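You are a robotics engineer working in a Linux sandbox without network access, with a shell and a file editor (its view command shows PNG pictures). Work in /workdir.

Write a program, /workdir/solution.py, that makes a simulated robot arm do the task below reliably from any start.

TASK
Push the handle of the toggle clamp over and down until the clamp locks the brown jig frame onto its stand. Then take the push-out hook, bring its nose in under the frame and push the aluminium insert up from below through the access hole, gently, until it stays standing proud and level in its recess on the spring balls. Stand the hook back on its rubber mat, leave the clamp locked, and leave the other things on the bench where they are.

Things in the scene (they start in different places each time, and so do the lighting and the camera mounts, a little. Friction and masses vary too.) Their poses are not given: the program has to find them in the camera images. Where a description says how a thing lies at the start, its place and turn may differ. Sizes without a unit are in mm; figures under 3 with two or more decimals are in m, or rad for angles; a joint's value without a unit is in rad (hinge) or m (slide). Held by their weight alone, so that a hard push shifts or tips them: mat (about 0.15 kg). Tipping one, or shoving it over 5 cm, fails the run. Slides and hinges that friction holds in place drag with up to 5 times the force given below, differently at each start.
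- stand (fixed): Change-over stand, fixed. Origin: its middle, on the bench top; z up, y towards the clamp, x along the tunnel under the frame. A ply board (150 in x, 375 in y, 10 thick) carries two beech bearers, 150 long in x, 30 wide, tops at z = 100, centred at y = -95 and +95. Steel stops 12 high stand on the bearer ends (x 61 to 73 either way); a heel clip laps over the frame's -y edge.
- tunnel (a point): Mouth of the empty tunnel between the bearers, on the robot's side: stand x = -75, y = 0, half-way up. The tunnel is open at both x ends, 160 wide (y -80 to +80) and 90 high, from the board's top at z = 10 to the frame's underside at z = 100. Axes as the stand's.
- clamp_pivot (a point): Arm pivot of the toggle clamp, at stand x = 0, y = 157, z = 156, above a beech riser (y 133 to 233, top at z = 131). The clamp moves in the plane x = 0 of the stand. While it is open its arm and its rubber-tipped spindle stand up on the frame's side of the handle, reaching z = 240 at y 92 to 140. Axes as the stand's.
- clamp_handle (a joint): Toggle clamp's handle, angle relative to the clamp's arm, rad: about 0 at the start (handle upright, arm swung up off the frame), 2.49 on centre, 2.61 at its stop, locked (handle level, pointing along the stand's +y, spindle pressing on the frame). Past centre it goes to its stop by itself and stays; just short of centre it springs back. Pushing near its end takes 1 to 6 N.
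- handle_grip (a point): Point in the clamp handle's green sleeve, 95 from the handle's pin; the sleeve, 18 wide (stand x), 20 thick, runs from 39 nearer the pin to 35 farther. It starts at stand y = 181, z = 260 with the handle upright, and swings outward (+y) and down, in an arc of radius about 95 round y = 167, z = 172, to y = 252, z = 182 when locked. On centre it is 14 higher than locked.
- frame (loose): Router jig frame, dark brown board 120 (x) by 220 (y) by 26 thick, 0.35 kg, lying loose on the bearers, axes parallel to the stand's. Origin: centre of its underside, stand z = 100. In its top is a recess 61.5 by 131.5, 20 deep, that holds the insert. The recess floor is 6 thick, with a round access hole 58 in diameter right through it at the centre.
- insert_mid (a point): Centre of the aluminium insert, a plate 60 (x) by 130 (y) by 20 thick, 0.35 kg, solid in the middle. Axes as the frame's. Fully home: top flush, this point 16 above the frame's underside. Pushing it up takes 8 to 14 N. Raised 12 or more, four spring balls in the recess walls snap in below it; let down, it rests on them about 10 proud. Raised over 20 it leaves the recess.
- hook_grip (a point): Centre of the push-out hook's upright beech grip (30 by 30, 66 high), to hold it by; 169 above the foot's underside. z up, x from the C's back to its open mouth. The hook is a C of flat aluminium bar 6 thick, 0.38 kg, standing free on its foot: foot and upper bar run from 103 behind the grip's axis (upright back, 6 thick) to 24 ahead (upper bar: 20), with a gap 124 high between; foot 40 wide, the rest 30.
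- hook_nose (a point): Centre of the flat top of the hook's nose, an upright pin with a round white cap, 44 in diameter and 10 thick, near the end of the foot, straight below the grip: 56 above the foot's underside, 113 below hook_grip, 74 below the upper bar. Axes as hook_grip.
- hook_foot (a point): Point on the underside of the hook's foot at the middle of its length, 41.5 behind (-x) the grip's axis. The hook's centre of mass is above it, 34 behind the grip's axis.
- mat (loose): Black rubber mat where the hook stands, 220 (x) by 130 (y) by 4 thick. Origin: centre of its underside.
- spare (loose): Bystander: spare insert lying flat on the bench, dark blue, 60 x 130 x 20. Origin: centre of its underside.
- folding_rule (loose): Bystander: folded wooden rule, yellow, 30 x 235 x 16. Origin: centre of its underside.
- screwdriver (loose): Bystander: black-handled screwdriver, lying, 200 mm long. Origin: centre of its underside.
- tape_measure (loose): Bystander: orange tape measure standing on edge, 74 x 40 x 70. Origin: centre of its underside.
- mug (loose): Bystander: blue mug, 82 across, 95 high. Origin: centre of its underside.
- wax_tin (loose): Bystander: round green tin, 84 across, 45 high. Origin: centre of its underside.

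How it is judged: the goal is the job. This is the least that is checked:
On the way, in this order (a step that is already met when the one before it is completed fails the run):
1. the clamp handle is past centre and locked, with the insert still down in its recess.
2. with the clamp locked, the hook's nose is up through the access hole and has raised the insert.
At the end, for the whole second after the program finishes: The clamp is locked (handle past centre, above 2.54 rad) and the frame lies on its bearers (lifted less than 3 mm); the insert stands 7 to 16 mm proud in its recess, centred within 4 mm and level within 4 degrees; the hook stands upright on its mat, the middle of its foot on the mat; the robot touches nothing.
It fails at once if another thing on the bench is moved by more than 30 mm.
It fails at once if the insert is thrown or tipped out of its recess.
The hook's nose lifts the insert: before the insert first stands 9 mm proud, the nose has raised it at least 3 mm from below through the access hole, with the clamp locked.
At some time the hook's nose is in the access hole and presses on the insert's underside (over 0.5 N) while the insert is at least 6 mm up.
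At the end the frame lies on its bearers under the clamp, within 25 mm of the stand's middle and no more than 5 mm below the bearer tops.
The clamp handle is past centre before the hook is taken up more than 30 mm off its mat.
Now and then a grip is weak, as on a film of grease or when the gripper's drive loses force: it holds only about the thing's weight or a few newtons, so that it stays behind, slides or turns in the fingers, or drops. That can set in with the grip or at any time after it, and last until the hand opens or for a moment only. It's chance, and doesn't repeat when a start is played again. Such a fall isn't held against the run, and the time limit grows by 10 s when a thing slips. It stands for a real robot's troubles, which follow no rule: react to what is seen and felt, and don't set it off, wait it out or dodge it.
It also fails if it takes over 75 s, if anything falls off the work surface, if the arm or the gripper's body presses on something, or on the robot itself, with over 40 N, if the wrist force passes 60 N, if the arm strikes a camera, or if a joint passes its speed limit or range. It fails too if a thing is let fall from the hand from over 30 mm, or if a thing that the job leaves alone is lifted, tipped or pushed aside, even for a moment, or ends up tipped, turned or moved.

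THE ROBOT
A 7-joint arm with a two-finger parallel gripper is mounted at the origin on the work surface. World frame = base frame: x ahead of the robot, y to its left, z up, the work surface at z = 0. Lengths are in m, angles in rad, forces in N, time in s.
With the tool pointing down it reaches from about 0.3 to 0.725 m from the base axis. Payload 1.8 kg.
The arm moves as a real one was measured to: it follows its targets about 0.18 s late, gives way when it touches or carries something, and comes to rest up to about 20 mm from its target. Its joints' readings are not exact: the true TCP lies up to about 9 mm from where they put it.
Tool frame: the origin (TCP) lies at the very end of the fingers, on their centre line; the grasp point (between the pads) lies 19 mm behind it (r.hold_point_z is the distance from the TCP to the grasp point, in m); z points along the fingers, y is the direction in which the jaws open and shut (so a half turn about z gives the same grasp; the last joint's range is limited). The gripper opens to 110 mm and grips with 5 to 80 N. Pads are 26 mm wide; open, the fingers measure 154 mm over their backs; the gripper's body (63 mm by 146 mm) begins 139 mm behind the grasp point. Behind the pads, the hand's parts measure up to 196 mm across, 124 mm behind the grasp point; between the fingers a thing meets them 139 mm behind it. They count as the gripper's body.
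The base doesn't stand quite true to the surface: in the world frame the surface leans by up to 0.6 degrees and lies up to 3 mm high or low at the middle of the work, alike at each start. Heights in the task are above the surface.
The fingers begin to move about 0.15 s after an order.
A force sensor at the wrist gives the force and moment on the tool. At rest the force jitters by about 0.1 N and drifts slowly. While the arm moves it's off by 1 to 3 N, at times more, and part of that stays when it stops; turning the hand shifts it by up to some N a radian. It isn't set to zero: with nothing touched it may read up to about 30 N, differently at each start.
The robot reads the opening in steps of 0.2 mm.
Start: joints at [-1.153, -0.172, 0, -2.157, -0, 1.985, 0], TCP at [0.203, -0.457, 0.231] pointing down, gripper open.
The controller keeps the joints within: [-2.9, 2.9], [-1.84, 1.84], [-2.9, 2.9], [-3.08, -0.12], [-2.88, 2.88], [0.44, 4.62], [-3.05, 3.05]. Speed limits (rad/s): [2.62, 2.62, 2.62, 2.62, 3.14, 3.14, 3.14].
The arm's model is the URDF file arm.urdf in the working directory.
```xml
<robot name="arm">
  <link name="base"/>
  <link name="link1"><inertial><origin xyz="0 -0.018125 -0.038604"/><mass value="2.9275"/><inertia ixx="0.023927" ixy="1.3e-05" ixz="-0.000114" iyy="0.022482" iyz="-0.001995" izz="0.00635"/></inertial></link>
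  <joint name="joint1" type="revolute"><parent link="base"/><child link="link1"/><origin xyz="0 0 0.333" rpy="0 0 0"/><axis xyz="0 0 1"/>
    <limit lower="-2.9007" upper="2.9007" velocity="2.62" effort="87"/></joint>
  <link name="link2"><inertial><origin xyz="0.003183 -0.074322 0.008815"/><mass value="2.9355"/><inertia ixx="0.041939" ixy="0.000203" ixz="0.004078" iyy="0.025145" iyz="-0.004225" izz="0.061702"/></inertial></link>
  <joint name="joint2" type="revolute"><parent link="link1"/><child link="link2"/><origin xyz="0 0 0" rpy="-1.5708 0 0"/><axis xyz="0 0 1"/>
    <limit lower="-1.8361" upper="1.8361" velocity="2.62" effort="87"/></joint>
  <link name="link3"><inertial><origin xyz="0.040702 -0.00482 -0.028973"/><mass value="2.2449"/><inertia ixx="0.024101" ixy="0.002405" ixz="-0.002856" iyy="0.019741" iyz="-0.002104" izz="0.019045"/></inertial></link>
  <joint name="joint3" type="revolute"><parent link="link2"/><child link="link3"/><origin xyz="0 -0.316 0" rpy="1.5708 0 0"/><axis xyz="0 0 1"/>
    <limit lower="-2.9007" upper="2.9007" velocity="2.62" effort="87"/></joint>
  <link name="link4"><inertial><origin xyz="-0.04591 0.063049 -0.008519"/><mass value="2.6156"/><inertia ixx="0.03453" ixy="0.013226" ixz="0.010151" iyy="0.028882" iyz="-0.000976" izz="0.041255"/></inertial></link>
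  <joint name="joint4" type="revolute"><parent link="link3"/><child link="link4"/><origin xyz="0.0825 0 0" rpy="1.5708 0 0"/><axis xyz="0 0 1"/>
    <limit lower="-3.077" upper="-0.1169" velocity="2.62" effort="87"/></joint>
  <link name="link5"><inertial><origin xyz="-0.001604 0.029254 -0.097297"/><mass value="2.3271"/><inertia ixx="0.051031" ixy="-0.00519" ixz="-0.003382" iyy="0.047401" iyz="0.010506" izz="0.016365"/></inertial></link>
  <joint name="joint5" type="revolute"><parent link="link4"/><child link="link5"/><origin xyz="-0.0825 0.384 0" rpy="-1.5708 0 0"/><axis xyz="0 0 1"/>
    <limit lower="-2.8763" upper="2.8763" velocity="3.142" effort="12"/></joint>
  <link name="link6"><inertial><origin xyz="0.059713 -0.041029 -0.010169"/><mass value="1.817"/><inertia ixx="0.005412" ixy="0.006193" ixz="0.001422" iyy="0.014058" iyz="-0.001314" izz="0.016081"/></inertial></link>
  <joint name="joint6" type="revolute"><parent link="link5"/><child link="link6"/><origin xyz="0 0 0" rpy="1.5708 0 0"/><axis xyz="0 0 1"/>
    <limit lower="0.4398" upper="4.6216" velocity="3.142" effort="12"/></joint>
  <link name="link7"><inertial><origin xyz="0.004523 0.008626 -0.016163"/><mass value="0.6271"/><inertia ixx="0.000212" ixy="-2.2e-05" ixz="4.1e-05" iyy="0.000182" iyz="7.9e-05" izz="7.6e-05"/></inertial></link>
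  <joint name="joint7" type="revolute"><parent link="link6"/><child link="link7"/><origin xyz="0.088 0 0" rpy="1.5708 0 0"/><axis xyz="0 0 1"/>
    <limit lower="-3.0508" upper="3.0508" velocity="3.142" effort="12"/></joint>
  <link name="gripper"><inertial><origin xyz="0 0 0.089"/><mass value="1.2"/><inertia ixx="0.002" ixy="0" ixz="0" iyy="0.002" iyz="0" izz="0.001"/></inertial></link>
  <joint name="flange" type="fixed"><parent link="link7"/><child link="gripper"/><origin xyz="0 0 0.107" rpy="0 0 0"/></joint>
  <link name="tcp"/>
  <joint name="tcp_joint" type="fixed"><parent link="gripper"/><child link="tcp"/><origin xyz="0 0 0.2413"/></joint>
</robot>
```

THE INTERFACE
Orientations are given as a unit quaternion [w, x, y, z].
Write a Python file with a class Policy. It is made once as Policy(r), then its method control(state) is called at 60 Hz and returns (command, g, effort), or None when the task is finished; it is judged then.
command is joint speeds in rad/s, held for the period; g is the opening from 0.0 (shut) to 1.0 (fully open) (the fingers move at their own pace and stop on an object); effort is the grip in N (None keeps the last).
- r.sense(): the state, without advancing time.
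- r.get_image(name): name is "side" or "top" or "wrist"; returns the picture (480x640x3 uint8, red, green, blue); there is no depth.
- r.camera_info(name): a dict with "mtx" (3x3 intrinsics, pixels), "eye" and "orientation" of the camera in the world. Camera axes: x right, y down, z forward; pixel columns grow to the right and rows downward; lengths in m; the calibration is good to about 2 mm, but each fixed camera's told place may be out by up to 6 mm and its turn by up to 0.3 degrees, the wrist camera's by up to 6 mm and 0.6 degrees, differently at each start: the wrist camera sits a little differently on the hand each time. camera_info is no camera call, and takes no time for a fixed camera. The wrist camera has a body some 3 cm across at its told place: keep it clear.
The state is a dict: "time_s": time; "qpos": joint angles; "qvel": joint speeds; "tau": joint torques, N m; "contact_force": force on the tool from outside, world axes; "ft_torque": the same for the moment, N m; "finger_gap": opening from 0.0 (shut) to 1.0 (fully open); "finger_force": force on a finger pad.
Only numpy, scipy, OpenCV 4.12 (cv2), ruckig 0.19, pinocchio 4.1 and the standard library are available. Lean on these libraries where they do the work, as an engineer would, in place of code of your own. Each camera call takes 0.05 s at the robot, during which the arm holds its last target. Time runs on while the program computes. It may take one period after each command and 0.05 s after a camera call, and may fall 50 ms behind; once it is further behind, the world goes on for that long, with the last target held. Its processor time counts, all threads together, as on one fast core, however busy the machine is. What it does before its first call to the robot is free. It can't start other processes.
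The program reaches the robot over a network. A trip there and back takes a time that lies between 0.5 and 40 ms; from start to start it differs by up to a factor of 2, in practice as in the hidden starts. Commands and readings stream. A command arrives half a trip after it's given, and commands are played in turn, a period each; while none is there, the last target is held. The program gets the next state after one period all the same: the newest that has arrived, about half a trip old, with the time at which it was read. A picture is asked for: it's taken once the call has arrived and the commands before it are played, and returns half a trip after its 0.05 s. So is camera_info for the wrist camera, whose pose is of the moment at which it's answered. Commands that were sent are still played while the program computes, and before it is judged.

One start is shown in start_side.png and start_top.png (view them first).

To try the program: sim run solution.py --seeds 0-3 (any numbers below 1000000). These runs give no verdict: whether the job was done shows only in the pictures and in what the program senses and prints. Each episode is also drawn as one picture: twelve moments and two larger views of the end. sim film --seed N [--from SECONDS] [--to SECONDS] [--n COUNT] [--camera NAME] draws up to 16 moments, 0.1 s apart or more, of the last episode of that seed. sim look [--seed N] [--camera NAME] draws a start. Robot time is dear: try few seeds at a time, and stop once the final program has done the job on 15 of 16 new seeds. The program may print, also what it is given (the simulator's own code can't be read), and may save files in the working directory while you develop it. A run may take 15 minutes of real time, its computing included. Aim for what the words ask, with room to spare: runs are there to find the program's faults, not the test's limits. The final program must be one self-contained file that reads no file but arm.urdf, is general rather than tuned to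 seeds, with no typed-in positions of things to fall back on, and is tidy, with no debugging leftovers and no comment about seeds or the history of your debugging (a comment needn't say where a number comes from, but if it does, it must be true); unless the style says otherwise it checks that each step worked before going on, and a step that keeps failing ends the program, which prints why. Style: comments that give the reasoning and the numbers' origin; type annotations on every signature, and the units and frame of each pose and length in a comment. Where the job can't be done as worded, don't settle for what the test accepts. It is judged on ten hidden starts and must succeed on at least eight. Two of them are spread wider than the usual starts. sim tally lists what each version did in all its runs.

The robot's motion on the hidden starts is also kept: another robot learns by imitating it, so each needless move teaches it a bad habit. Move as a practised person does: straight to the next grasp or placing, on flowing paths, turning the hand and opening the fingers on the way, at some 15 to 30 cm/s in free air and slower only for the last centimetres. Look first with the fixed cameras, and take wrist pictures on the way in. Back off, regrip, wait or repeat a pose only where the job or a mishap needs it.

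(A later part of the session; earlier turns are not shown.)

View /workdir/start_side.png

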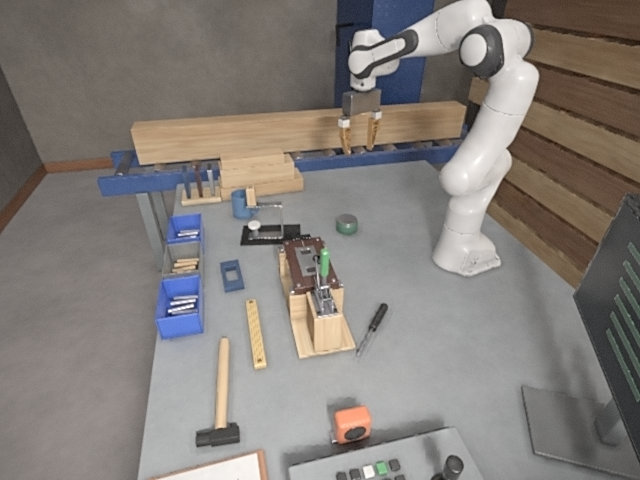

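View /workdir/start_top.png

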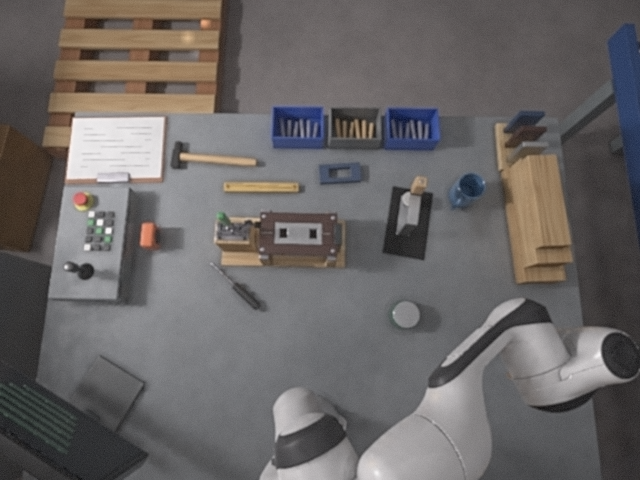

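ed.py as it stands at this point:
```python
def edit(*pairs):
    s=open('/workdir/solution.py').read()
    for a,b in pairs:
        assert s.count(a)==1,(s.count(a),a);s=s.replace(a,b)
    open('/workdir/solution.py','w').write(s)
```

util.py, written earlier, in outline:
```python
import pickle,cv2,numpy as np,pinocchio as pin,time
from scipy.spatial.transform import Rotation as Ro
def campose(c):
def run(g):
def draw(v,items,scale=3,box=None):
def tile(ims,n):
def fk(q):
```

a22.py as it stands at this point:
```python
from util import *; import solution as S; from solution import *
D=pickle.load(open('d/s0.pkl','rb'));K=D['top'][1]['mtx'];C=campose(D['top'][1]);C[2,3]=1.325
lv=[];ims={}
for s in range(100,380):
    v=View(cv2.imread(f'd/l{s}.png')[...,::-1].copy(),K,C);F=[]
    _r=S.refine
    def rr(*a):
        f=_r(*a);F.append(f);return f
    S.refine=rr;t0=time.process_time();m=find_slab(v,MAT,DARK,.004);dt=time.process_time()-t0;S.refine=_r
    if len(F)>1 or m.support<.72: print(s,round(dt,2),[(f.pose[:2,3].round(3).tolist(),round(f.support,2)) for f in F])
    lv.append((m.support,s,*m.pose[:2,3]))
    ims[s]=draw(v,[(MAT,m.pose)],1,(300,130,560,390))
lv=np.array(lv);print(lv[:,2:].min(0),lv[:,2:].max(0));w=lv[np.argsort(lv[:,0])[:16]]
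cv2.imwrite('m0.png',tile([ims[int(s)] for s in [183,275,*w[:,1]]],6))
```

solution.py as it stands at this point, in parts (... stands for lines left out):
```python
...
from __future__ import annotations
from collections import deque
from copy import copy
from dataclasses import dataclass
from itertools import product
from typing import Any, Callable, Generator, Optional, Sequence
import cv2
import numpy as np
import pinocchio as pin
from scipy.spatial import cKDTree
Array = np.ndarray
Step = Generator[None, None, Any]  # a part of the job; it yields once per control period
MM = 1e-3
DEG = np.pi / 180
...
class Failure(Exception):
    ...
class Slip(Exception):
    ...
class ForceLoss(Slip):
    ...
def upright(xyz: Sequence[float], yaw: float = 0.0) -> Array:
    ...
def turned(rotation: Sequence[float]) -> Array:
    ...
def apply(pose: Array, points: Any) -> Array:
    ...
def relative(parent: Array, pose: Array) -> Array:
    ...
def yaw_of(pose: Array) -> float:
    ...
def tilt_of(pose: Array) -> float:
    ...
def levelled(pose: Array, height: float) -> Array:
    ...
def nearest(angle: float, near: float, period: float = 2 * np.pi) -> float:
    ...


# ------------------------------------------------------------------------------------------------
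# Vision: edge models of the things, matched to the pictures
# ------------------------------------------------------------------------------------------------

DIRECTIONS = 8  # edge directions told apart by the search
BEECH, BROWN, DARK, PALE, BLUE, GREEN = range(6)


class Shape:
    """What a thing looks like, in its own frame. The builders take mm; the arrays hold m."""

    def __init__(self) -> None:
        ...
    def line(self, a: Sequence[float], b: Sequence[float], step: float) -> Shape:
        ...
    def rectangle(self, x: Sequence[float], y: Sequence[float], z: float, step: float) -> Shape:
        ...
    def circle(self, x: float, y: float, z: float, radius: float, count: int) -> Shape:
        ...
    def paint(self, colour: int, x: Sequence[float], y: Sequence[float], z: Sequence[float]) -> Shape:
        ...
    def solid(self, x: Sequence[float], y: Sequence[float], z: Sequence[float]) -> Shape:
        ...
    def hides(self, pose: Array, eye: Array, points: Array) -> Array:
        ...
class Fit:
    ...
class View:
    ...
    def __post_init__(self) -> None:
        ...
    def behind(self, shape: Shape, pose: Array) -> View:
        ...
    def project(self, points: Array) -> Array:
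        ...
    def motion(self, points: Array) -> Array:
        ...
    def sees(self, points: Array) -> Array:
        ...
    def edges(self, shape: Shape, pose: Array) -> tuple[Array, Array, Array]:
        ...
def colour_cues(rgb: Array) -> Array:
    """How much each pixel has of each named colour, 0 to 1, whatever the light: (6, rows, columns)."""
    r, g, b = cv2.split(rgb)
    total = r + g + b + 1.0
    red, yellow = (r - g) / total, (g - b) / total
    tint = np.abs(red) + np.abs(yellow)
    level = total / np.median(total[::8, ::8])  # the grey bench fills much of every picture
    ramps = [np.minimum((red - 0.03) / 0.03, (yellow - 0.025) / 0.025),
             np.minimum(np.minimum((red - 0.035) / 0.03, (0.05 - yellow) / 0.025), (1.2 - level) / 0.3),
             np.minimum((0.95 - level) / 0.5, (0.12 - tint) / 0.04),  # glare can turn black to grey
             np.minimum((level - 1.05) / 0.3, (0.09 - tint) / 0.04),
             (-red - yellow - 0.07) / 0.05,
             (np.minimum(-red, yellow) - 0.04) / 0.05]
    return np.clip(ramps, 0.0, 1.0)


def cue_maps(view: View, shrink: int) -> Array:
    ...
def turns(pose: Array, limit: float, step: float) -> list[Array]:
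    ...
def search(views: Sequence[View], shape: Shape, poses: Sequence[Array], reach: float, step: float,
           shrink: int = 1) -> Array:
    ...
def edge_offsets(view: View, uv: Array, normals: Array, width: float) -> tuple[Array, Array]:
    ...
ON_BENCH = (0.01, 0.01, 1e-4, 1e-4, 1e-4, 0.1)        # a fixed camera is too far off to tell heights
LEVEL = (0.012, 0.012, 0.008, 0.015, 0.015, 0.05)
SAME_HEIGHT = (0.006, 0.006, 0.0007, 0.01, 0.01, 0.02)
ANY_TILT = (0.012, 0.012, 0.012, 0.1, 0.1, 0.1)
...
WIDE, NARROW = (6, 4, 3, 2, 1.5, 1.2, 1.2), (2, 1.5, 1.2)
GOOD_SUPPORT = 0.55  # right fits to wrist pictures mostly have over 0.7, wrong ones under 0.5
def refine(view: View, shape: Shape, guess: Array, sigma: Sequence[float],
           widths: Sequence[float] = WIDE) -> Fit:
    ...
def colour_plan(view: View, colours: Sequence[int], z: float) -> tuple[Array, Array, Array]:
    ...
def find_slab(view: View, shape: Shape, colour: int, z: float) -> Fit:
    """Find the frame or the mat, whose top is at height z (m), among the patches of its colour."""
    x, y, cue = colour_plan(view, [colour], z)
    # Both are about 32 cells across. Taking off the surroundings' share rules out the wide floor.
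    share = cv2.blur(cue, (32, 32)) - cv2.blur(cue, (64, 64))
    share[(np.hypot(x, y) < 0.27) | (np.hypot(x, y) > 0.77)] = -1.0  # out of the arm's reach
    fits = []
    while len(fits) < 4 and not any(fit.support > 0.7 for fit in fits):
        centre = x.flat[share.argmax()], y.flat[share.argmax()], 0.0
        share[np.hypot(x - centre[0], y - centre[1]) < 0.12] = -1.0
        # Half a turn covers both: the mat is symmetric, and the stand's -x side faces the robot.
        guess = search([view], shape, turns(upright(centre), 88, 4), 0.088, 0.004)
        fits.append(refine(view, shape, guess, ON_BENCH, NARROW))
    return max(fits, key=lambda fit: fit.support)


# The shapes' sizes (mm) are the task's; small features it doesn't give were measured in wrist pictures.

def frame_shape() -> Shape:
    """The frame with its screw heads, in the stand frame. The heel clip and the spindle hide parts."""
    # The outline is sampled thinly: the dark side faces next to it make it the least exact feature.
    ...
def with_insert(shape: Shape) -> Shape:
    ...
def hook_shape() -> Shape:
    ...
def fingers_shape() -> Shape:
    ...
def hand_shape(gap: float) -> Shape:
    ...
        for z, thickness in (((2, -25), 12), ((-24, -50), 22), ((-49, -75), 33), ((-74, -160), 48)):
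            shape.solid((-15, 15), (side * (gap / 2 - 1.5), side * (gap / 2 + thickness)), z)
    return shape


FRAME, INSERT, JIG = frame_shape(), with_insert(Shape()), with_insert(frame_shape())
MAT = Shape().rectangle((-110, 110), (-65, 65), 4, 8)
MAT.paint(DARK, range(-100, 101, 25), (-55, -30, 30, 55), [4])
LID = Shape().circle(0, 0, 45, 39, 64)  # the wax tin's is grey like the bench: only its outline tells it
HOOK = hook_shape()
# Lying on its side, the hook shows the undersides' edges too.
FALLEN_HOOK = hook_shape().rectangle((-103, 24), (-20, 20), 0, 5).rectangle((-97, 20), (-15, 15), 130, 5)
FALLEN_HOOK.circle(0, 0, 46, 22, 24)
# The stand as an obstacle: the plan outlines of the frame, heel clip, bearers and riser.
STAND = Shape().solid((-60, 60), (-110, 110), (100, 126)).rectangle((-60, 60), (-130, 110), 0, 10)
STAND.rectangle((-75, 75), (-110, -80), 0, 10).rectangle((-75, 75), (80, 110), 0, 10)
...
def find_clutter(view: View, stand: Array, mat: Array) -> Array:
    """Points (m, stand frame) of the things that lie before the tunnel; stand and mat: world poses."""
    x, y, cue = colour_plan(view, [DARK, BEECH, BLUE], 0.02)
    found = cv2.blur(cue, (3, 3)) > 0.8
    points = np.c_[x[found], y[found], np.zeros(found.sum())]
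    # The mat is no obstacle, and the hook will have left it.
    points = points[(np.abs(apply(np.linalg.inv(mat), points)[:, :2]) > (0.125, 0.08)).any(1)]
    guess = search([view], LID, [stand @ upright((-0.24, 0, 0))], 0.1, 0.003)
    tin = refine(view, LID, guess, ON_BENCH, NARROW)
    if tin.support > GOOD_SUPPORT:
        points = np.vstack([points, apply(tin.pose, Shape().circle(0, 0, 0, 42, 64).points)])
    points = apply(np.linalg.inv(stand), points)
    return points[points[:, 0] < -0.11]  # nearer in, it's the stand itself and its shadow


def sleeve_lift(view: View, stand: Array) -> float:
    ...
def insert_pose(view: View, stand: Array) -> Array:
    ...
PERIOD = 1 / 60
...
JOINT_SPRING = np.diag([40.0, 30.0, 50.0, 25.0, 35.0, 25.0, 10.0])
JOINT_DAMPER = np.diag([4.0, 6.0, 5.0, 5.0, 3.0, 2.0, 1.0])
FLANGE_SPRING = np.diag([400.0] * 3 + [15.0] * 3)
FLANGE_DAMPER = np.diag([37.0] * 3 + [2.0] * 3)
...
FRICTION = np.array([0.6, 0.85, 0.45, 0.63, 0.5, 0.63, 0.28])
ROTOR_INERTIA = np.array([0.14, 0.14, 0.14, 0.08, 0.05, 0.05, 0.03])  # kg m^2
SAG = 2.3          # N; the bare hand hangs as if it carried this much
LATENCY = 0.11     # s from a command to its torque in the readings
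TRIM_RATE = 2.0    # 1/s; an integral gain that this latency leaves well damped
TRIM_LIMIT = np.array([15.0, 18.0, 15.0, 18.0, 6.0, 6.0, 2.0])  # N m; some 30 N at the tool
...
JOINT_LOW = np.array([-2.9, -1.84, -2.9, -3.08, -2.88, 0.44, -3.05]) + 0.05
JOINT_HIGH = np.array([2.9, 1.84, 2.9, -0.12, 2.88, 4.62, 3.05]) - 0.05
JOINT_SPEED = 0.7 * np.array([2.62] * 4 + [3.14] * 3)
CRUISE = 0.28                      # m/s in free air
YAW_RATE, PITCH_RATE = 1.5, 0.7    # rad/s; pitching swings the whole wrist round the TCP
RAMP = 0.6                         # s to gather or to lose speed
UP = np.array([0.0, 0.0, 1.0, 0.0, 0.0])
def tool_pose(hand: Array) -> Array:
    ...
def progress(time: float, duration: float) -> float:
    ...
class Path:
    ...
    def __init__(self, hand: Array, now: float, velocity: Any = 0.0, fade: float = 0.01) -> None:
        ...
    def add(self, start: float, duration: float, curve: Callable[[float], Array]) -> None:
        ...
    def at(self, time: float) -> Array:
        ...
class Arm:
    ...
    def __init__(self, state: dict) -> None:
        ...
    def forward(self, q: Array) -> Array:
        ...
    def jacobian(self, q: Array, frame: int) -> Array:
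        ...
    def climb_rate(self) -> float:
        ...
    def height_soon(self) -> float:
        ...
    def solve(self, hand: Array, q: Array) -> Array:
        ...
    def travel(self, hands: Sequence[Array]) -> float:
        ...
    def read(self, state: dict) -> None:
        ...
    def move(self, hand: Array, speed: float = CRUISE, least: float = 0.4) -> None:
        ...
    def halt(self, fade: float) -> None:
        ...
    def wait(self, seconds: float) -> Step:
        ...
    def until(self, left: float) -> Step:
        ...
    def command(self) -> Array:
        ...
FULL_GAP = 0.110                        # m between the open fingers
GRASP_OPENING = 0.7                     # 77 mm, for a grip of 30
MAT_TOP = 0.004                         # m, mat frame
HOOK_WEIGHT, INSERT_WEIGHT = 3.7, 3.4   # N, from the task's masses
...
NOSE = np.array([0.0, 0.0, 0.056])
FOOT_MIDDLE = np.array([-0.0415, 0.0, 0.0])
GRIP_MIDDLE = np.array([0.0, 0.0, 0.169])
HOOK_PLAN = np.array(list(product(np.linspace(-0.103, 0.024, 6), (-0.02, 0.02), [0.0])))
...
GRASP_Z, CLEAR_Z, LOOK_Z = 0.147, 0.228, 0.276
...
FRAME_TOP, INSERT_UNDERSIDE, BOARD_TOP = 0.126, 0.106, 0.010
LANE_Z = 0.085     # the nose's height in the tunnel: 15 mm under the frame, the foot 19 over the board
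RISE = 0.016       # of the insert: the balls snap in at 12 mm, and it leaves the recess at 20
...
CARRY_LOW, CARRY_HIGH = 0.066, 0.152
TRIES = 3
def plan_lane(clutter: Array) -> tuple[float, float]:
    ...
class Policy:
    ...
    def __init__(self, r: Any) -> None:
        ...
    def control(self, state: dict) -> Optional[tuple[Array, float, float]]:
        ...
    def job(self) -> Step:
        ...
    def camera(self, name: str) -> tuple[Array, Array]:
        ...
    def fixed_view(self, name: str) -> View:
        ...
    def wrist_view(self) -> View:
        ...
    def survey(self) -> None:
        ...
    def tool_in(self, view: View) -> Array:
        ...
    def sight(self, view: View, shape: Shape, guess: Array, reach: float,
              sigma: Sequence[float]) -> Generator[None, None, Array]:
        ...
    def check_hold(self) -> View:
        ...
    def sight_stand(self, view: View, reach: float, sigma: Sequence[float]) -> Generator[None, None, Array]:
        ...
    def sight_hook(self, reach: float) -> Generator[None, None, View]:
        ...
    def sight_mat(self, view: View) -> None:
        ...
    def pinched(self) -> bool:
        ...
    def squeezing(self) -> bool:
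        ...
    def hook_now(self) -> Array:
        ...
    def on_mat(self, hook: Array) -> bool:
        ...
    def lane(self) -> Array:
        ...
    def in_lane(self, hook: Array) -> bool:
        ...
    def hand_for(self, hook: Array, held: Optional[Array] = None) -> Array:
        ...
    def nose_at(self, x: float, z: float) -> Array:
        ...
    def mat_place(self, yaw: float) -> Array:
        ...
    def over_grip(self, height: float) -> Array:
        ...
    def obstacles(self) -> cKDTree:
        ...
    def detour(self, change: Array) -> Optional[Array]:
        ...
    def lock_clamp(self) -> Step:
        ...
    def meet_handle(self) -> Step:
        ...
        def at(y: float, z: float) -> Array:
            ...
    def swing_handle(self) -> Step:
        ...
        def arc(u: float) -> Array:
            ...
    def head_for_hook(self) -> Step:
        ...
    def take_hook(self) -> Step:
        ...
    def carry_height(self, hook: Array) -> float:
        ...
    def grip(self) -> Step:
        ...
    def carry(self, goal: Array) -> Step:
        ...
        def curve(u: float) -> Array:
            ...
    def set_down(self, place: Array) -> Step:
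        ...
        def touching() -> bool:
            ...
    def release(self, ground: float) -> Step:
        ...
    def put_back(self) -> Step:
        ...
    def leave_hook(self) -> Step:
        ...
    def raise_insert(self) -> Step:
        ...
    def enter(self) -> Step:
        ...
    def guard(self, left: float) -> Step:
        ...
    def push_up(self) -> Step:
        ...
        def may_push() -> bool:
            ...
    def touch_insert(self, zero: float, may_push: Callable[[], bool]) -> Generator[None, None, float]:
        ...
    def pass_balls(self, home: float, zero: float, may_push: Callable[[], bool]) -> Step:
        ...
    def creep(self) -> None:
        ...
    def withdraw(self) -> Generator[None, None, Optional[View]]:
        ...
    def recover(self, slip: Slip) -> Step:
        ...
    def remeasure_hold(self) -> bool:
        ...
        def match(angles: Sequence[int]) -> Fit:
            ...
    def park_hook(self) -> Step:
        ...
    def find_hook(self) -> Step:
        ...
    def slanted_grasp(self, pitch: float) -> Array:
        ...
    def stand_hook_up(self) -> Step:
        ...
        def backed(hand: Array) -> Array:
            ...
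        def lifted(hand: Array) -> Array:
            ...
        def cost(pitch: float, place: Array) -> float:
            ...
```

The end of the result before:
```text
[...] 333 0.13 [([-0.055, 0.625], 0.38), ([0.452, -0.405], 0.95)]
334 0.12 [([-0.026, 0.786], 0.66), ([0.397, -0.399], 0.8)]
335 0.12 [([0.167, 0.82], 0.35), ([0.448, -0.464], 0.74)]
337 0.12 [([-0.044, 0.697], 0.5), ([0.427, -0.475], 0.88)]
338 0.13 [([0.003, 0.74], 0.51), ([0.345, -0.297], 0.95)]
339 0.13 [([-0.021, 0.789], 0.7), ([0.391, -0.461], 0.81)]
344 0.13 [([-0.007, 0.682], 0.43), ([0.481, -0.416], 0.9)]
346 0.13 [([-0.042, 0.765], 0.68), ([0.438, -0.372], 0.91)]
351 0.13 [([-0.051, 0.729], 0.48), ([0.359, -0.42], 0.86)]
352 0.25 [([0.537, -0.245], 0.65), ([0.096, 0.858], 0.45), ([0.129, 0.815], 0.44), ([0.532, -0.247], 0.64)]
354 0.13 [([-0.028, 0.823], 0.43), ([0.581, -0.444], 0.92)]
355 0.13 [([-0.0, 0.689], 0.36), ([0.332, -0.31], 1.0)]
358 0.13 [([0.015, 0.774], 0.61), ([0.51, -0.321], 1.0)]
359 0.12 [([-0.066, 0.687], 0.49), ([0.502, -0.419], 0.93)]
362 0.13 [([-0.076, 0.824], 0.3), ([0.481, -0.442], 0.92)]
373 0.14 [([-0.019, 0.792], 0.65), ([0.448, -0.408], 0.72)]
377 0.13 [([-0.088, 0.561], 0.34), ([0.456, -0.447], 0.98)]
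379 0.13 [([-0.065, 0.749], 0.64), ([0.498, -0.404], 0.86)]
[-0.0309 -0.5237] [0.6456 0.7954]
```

```bash
cd /workdir && python3 - <<'EOF'
from ed import edit
edit(('BEECH, BROWN, DARK, PALE, BLUE, GREEN = range(6)','BEECH, BROWN, DARK, LIGHT, PALE, BLUE, GREEN = range(7)'),
('(6, rows, columns)','(7, rows, columns)'),
('''  # glare can turn black to grey
''','''  # glare can turn black to grey
             (level - 0.5) / 0.4,
'''),
('''MAT.paint(DARK, range(-100, 101, 25), (-55, -30, 30, 55), [4])
''','''MAT.paint(DARK, range(-100, 101, 25), (-55, -30, 30, 55), [4])
MAT.paint(LIGHT, range(-100, 101, 25), (-78, 78), [0]).paint(LIGHT, (-123, 123), range(-60, 61, 15), [0])
'''),
('''    fits = []
    while len(fits) < 4 and not any(fit.support > 0.7 for fit in fits):
''','''    cues, fits, merits = colour_cues(view.smooth), [], []
    while len(fits) < 4 and max(merits, default=0.0) < 0.6:
'''),
('''        fits.append(refine(view, shape, guess, ON_BENCH, NARROW))
    return max(fits, key=lambda fit: fit.support)
''','''        fits.append(refine(view, shape, guess, ON_BENCH, NARROW))
        # Other dark things have straight edges too, so the colours have to match as well.
        u, v = np.clip(view.project(apply(fits[-1].pose, shape.spots)), 0, (639, 479)).astype(int).T
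        match = cues[shape.colours, v, u]
        merits.append(fits[-1].support * np.prod([match[shape.colours == c].mean() for c in set(shape.colours)]))
        print(round(merits[-1],2),end=' ') if DBG else 0
    return fits[int(np.argmax(merits))]
DBG=0
'''),
('0.088, 0.004)','0.08, 0.004)'))
EOF
cat > a22.py <<'EOF'
from util import *; import solution as S; from solution import *
import io,contextlib
S.DBG=1
D=pickle.load(open('d/s0.pkl','rb'));K=D['top'][1]['mtx'];C=campose(D['top'][1]);C[2,3]=1.325
ims={};R={'mat':[],'jig':[]}
for s in range(100,380):
  v=View(cv2.imread(f'd/l{s}.png')[...,::-1].copy(),K,C)
  for n,a in (('jig',(JIG,BROWN,.126)),('mat',(MAT,DARK,.004))):
    F=[];_r=S.refine
    def rr(*a):
        f=_r(*a);F.append(f);return f
    S.refine=rr;b=io.StringIO()
    with contextlib.redirect_stdout(b): m=find_slab(v,*a)
    S.refine=_r;M=list(map(float,b.getvalue().split()))
    wrong=[x for x,f in zip(M,F) if np.linalg.norm(f.pose[:2,3]-m.pose[:2,3])>.02]
    R[n].append((s,max(M),max(wrong,default=0),len(F),m.support,*m.pose[:2,3]))
  ims[s]=draw(v,[(MAT,m.pose)],1,(300,130,560,390))
for n in R:
    o=np.array(R[n]);print(n,'best',np.sort(o[:,1])[:10],np.median(o[:,1]),'wrong',np.sort(o[:,2])[-8:],'n',np.bincount(o[:,3].astype(int)),o[:,5:].min(0),o[:,5:].max(0),'margin',np.sort(o[:,1]-o[:,2])[:5])
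w=o[np.argsort(o[:,1])[:14]]
cv2.imwrite('m0.png',tile([ims[int(s)] for s in [183,275,376,370,*w[:,0]]],6))
EOF
python3 a22.py
```

View /workdir/m0.png

```text
mat best [0.27 0.31 0.32 0.36 0.41 0.42 0.43 0.43 0.43 0.43] 0.57 wrong [0.24 0.24 0.25 0.25 0.25 0.25 0.26 0.27] n [  0  76  20   1 183] [ 0.3316 -0.5237] [ 0.6456 -0.2362] margin [0.07 0.08 0.11 0.2  0.21]
jig best [0.33 0.34 0.38 0.42 0.42 0.46 0.51 0.52 0.54 0.57] 0.88 wrong [0.06 0.09 0.13 0.13 0.14 0.16 0.18 0.2 ] n [  0 267   0   0  13] [ 0.4386 -0.226 ] [0.6642 0.1524] margin [0.21 0.24 0.37 0.38 0.38]
```

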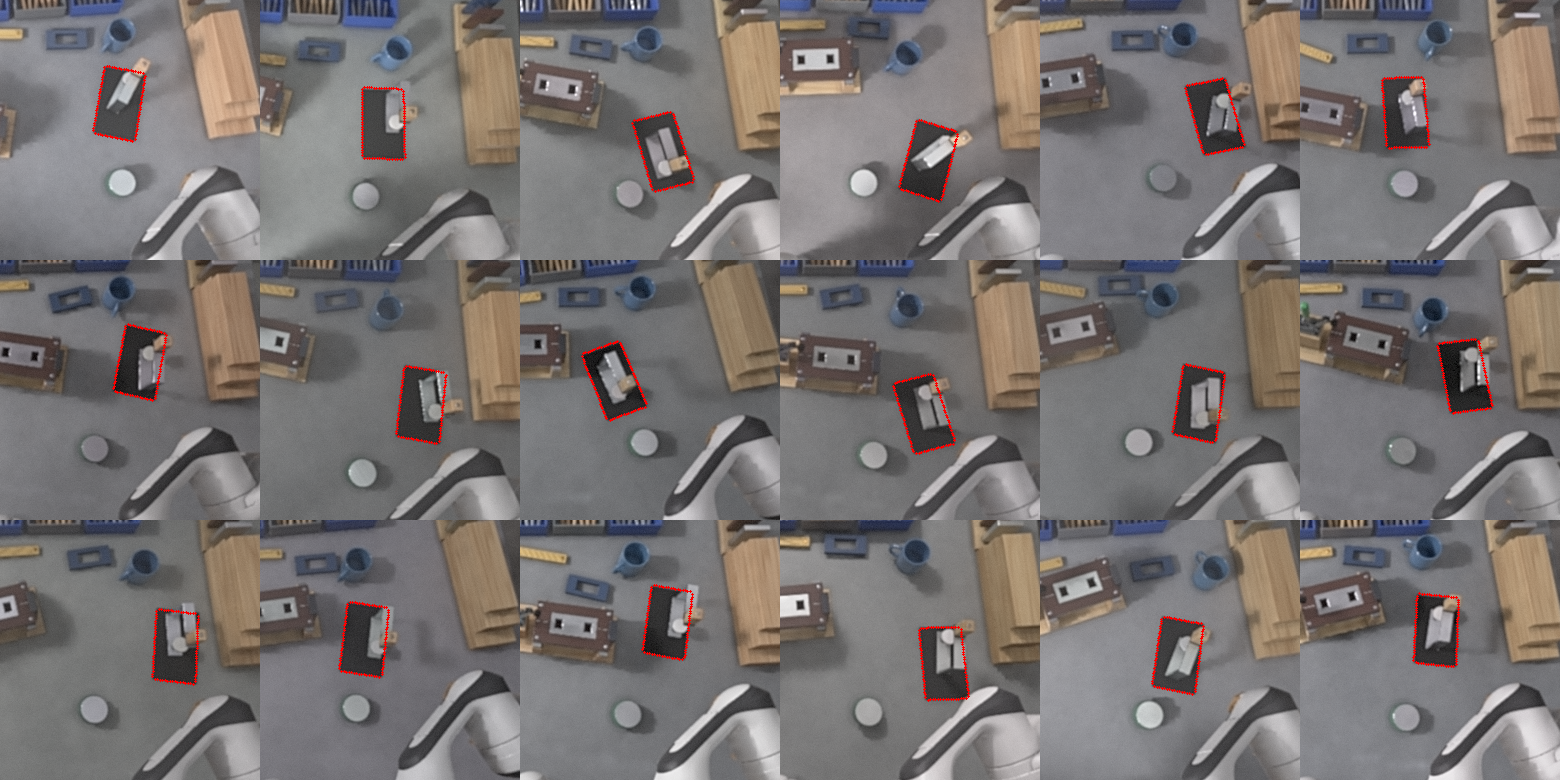

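```bash
cd /workdir && python3 - <<'EOF'
from ed import edit
edit(('''        print(round(merits[-1],2),end=' ') if DBG else 0
''',''),('DBG=0\n',''),('default=0.0) < 0.6:','default=0.0) < 0.4:  # wrong patches stay under 0.3'),
('''        merits.append(fits[-1].support * np.prod([match[shape.colours == c].mean() for c in set(shape.colours)]))
''','''        shares = [match[shape.colours == c].mean() for c in set(shape.colours)]
        merits.append(fits[-1].support * np.prod(shares))
'''),
('    if tin.support > GOOD_SUPPORT:','    if tin.support > 0.44:'))
EOF
python3 a18.py; cp m0.png m1.png
cat > a23.py <<'EOF'
from util import *; import solution as S; from solution import *
D=pickle.load(open('d/s0.pkl','rb'));K=D['top'][1]['mtx'];C=campose(D['top'][1]);C[2,3]=1.325
ims={};R=[]
for s in range(100,380):
  v=View(cv2.imread(f'd/l{s}.png')[...,::-1].copy(),K,C);m=find_slab(v,MAT,DARK,.004)
  f=refine(v,HOOK,search([v],HOOK,turns(m.pose@upright((0,0,MAT_TOP)),180,6),.12,.005),ON_BENCH,NARROW)
  l=relative(m.pose,f.pose);R.append((s,f.support,*apply(l,FOOT_MIDDLE)[:2],nearest(yaw_of(l),0,np.pi)/DEG));u=v.project(apply(m.pose,[[0,0,.05]]))[0].astype(int)
  ims[s]=draw(v,[(HOOK,f.pose)],2,(u[0]-55,u[1]-55,u[0]+55,u[1]+55))
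o=np.array(R);print(o.min(0),o.max(0),np.median(o[:,1]));w=o[np.argsort(o[:,1])[:21]];print(w[:8])
cv2.imwrite('m0.png',tile([ims[int(s)] for s in w[:,0]],7))
EOF
python3 a23.py
```

View /workdir/m0.png

View /workdir/m1.png

```text
0.02149491500000522 9
true [0.4531 0.4844 0.5    0.5625 0.5781 0.5781 0.5938 0.7031 0.8906 0.9062] 25
[[223.       0.5312   0.0167  -0.281   -0.1266  -0.2902  -0.1126   0.       0.8372]
 [129.       0.4844   0.0164  -0.3624  -0.0983  -0.3626  -0.0819   0.       0.9535]
 [350.       0.4844   0.0179  -0.1962  -0.1334  -0.2015  -0.1163   0.       0.9419]
 [181.       0.4531   0.0162  -0.2926  -0.1204  -0.2986  -0.1054   0.       0.8372]
 [330.       0.4219   0.4071  -0.3038  -0.3788  -0.2652   0.0264   0.       0.8605]
 [103.       0.3906   0.1485  -0.4618  -0.079   -0.3133  -0.0795   0.       0.9535]
 [194.       0.375    0.4138  -0.266   -0.3715  -0.2783   0.0421   0.       0.907 ]
 [229.       0.375    0.4792  -0.2779  -0.3952  -0.2926   0.0838   0.       0.9535]
 [167.       0.375    0.534   -0.192   -0.4323  -0.2641   0.0968   0.       1.    ]
 [283.       0.375    0.0217  -0.2894  -0.1353  -0.299   -0.1157   0.       0.686 ]]
missed [[103.       0.3906   0.1485  -0.4618  -0.079   -0.3133  -0.0795   0.       0.9535]
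 [329.       0.125    0.0786  -0.399   -0.0857  -0.321   -0.0767   0.       0.9302]]
[100.       0.4954  -0.0363  -0.0324 -35.4722] [379.       0.9397   0.037    0.032   36.9182] 0.8571311624522466
[[375.       0.4954  -0.0355   0.0254 -14.3508]
 [136.       0.7295  -0.0029   0.0283   5.4804]
 [224.       0.7303   0.0278  -0.0114   6.2707]
 [306.       0.7328  -0.0228  -0.025   -2.6425]
 [159.       0.735    0.0005   0.0056  34.2637]
 [348.       0.7406   0.0226   0.0016  31.0688]
 [302.       0.7426  -0.0036  -0.0171  -8.5581]
 [101.       0.7437  -0.0101  -0.002   11.6101]]
```

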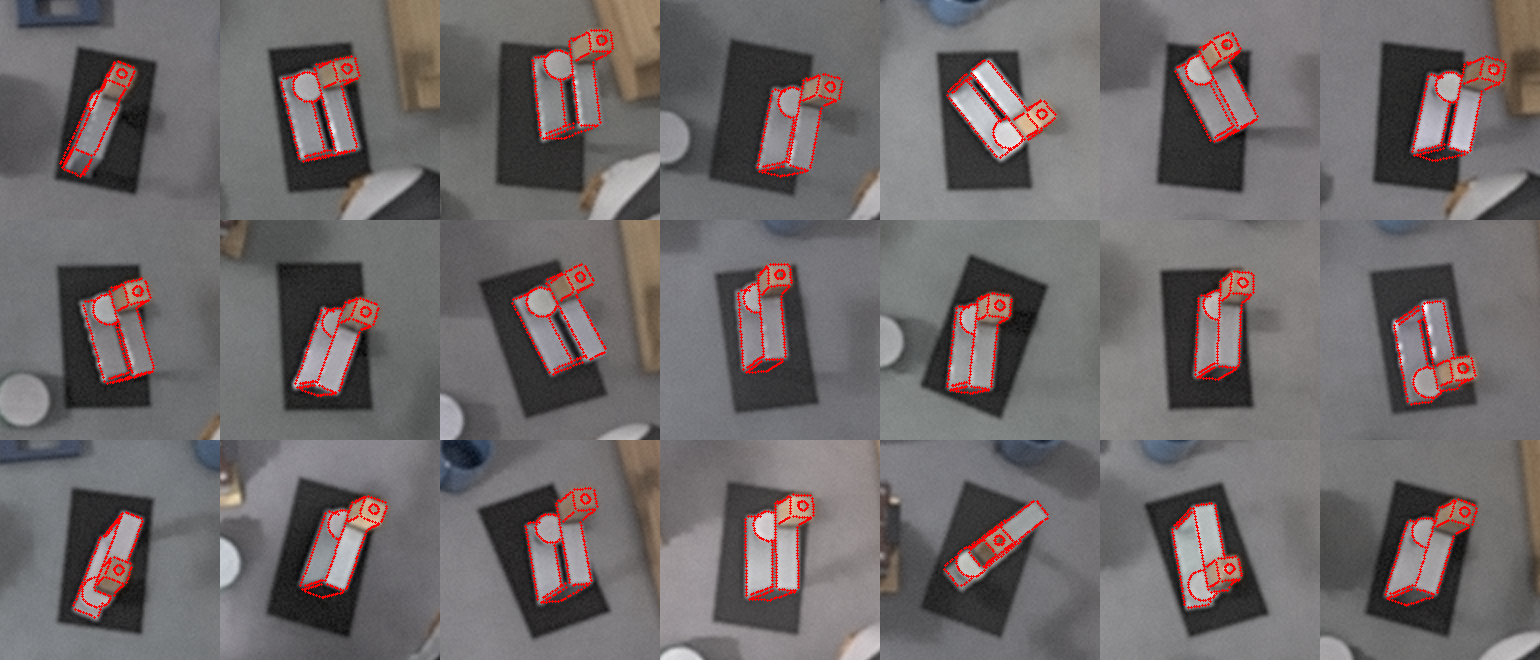

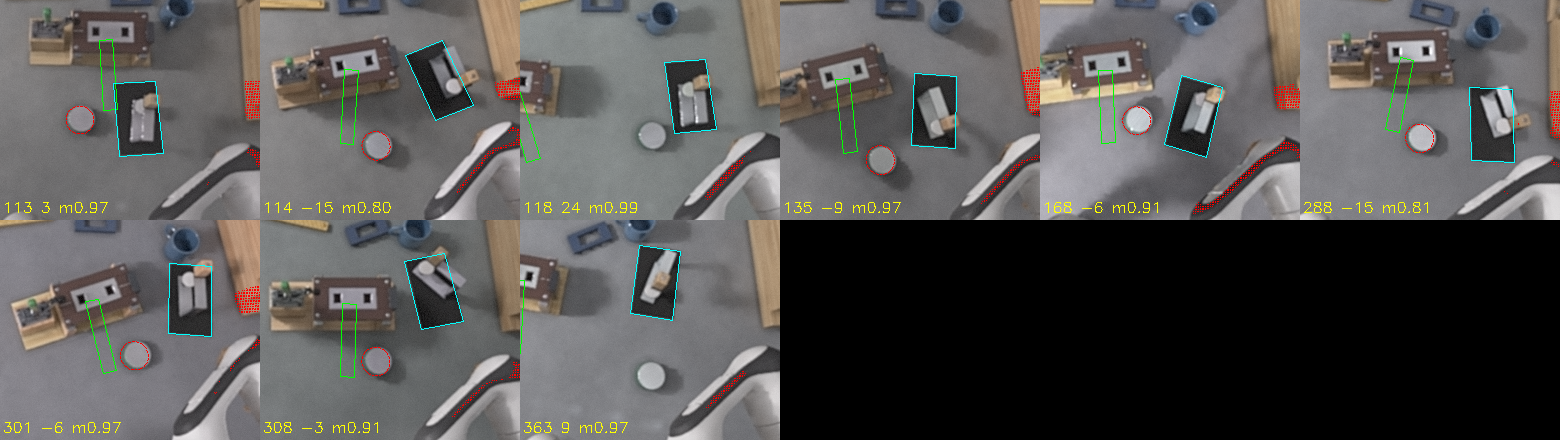

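```bash
cd /workdir && python3 - <<'EOF'
from util import *; from solution import *
o=pickle.load(open('d/lane.pkl','rb'));print(o[o[:,7]!=0]);print(o[(o[:,2]<.015)][:,[0,1,3,4]])
D=pickle.load(open('d/s0.pkl','rb'));K=D['top'][1]['mtx'];C=campose(D['top'][1]);C[2,3]=1.325;ims=[]
for s in (118,363,113):
    v=View(cv2.imread(f'd/l{s}.png')[...,::-1].copy(),K,C);st=find_slab(v,JIG,BROWN,.126);m=find_slab(v,MAT,DARK,.004);c=find_clutter(v,st.pose,m.pose);turn,mouth=plan_lane(c)
    im=cv2.resize(v.rgb[...,::-1],None,fx=2,fy=2)
    for u in v.project(apply(st.pose,c))*2: cv2.circle(im,tuple(u.round().astype(int)),0,(0,0,255))
    L=st.pose@upright((0,0,0),turn);P=apply(L,[(mouth-.103,-.02,.04),(mouth-.103,.02,.04),(0,.02,.04),(0,-.02,.04)]);cv2.polylines(im,[(2*v.project(P)).round().astype(np.int32)],True,(0,255,0))
    ims.append(im[350:850,330:830])
cv2.imwrite('m0.png',tile(ims,3))
EOF
```

View /workdir/m0.png

```text
[[113.       1.       0.0038  -0.2391   0.0793  -0.2409   0.076    3.       0.9651]
 [114.       1.       0.0066  -0.2352  -0.0252  -0.2331  -0.0315 -15.       0.8023]
 [118.       0.2812   0.396   -0.0946  -0.4279  -0.1685  -0.0388  24.       0.9884]
 [135.       1.       0.0055  -0.2607  -0.0438  -0.2581  -0.0486  -9.       0.9651]
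 [168.       0.9375   0.0049  -0.1537  -0.0729  -0.1581  -0.0751  -6.       0.907 ]
 [288.       1.       0.0044  -0.2333  -0.0283  -0.2376  -0.0275 -15.       0.814 ]
 [301.       1.       0.0057  -0.1879  -0.0713  -0.1932  -0.0695  -6.       0.9651]
 [308.       1.       0.0042  -0.1641  -0.0775  -0.1678  -0.0794  -3.       0.907 ]
 [363.       0.2344   0.4626  -0.1982  -0.4357  -0.1772   0.0264   9.       0.9651]]
[[113.       1.      -0.2391   0.0793]
 [114.       1.      -0.2352  -0.0252]
 [120.       0.5781  -0.328   -0.1042]
 [130.       0.5     -0.1716  -0.1102]
 [135.       1.      -0.2607  -0.0438]
 [138.       0.4844  -0.2581  -0.106 ]
 [152.       0.5938  -0.2568  -0.1113]
 [162.       1.      -0.2631  -0.0889]
 [168.       0.9375  -0.1537  -0.0729]
 [178.       1.      -0.1772  -0.1122]
 [195.       1.      -0.3176  -0.0517]
 [196.       0.7031  -0.1946  -0.1011]
 [244.       0.9062  -0.2111  -0.0891]
 [269.       1.      -0.1703  -0.093 ]
 [278.       1.      -0.2737  -0.1068]
 [288.       1.      -0.2333  -0.0283]
 [292.       0.5625  -0.3396  -0.0796]
 [297.       0.8906  -0.2582  -0.0949]
 [301.       1.      -0.1879  -0.0713]
 [308.       1.      -0.1641  -0.0775]
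 [316.       1.      -0.2026  -0.1037]
 [320.       0.5781  -0.2808  -0.1034]
 [325.       1.      -0.2688  -0.0686]
 [341.       1.      -0.2965  -0.0944]
 [359.       0.4531  -0.3067  -0.0996]]
```

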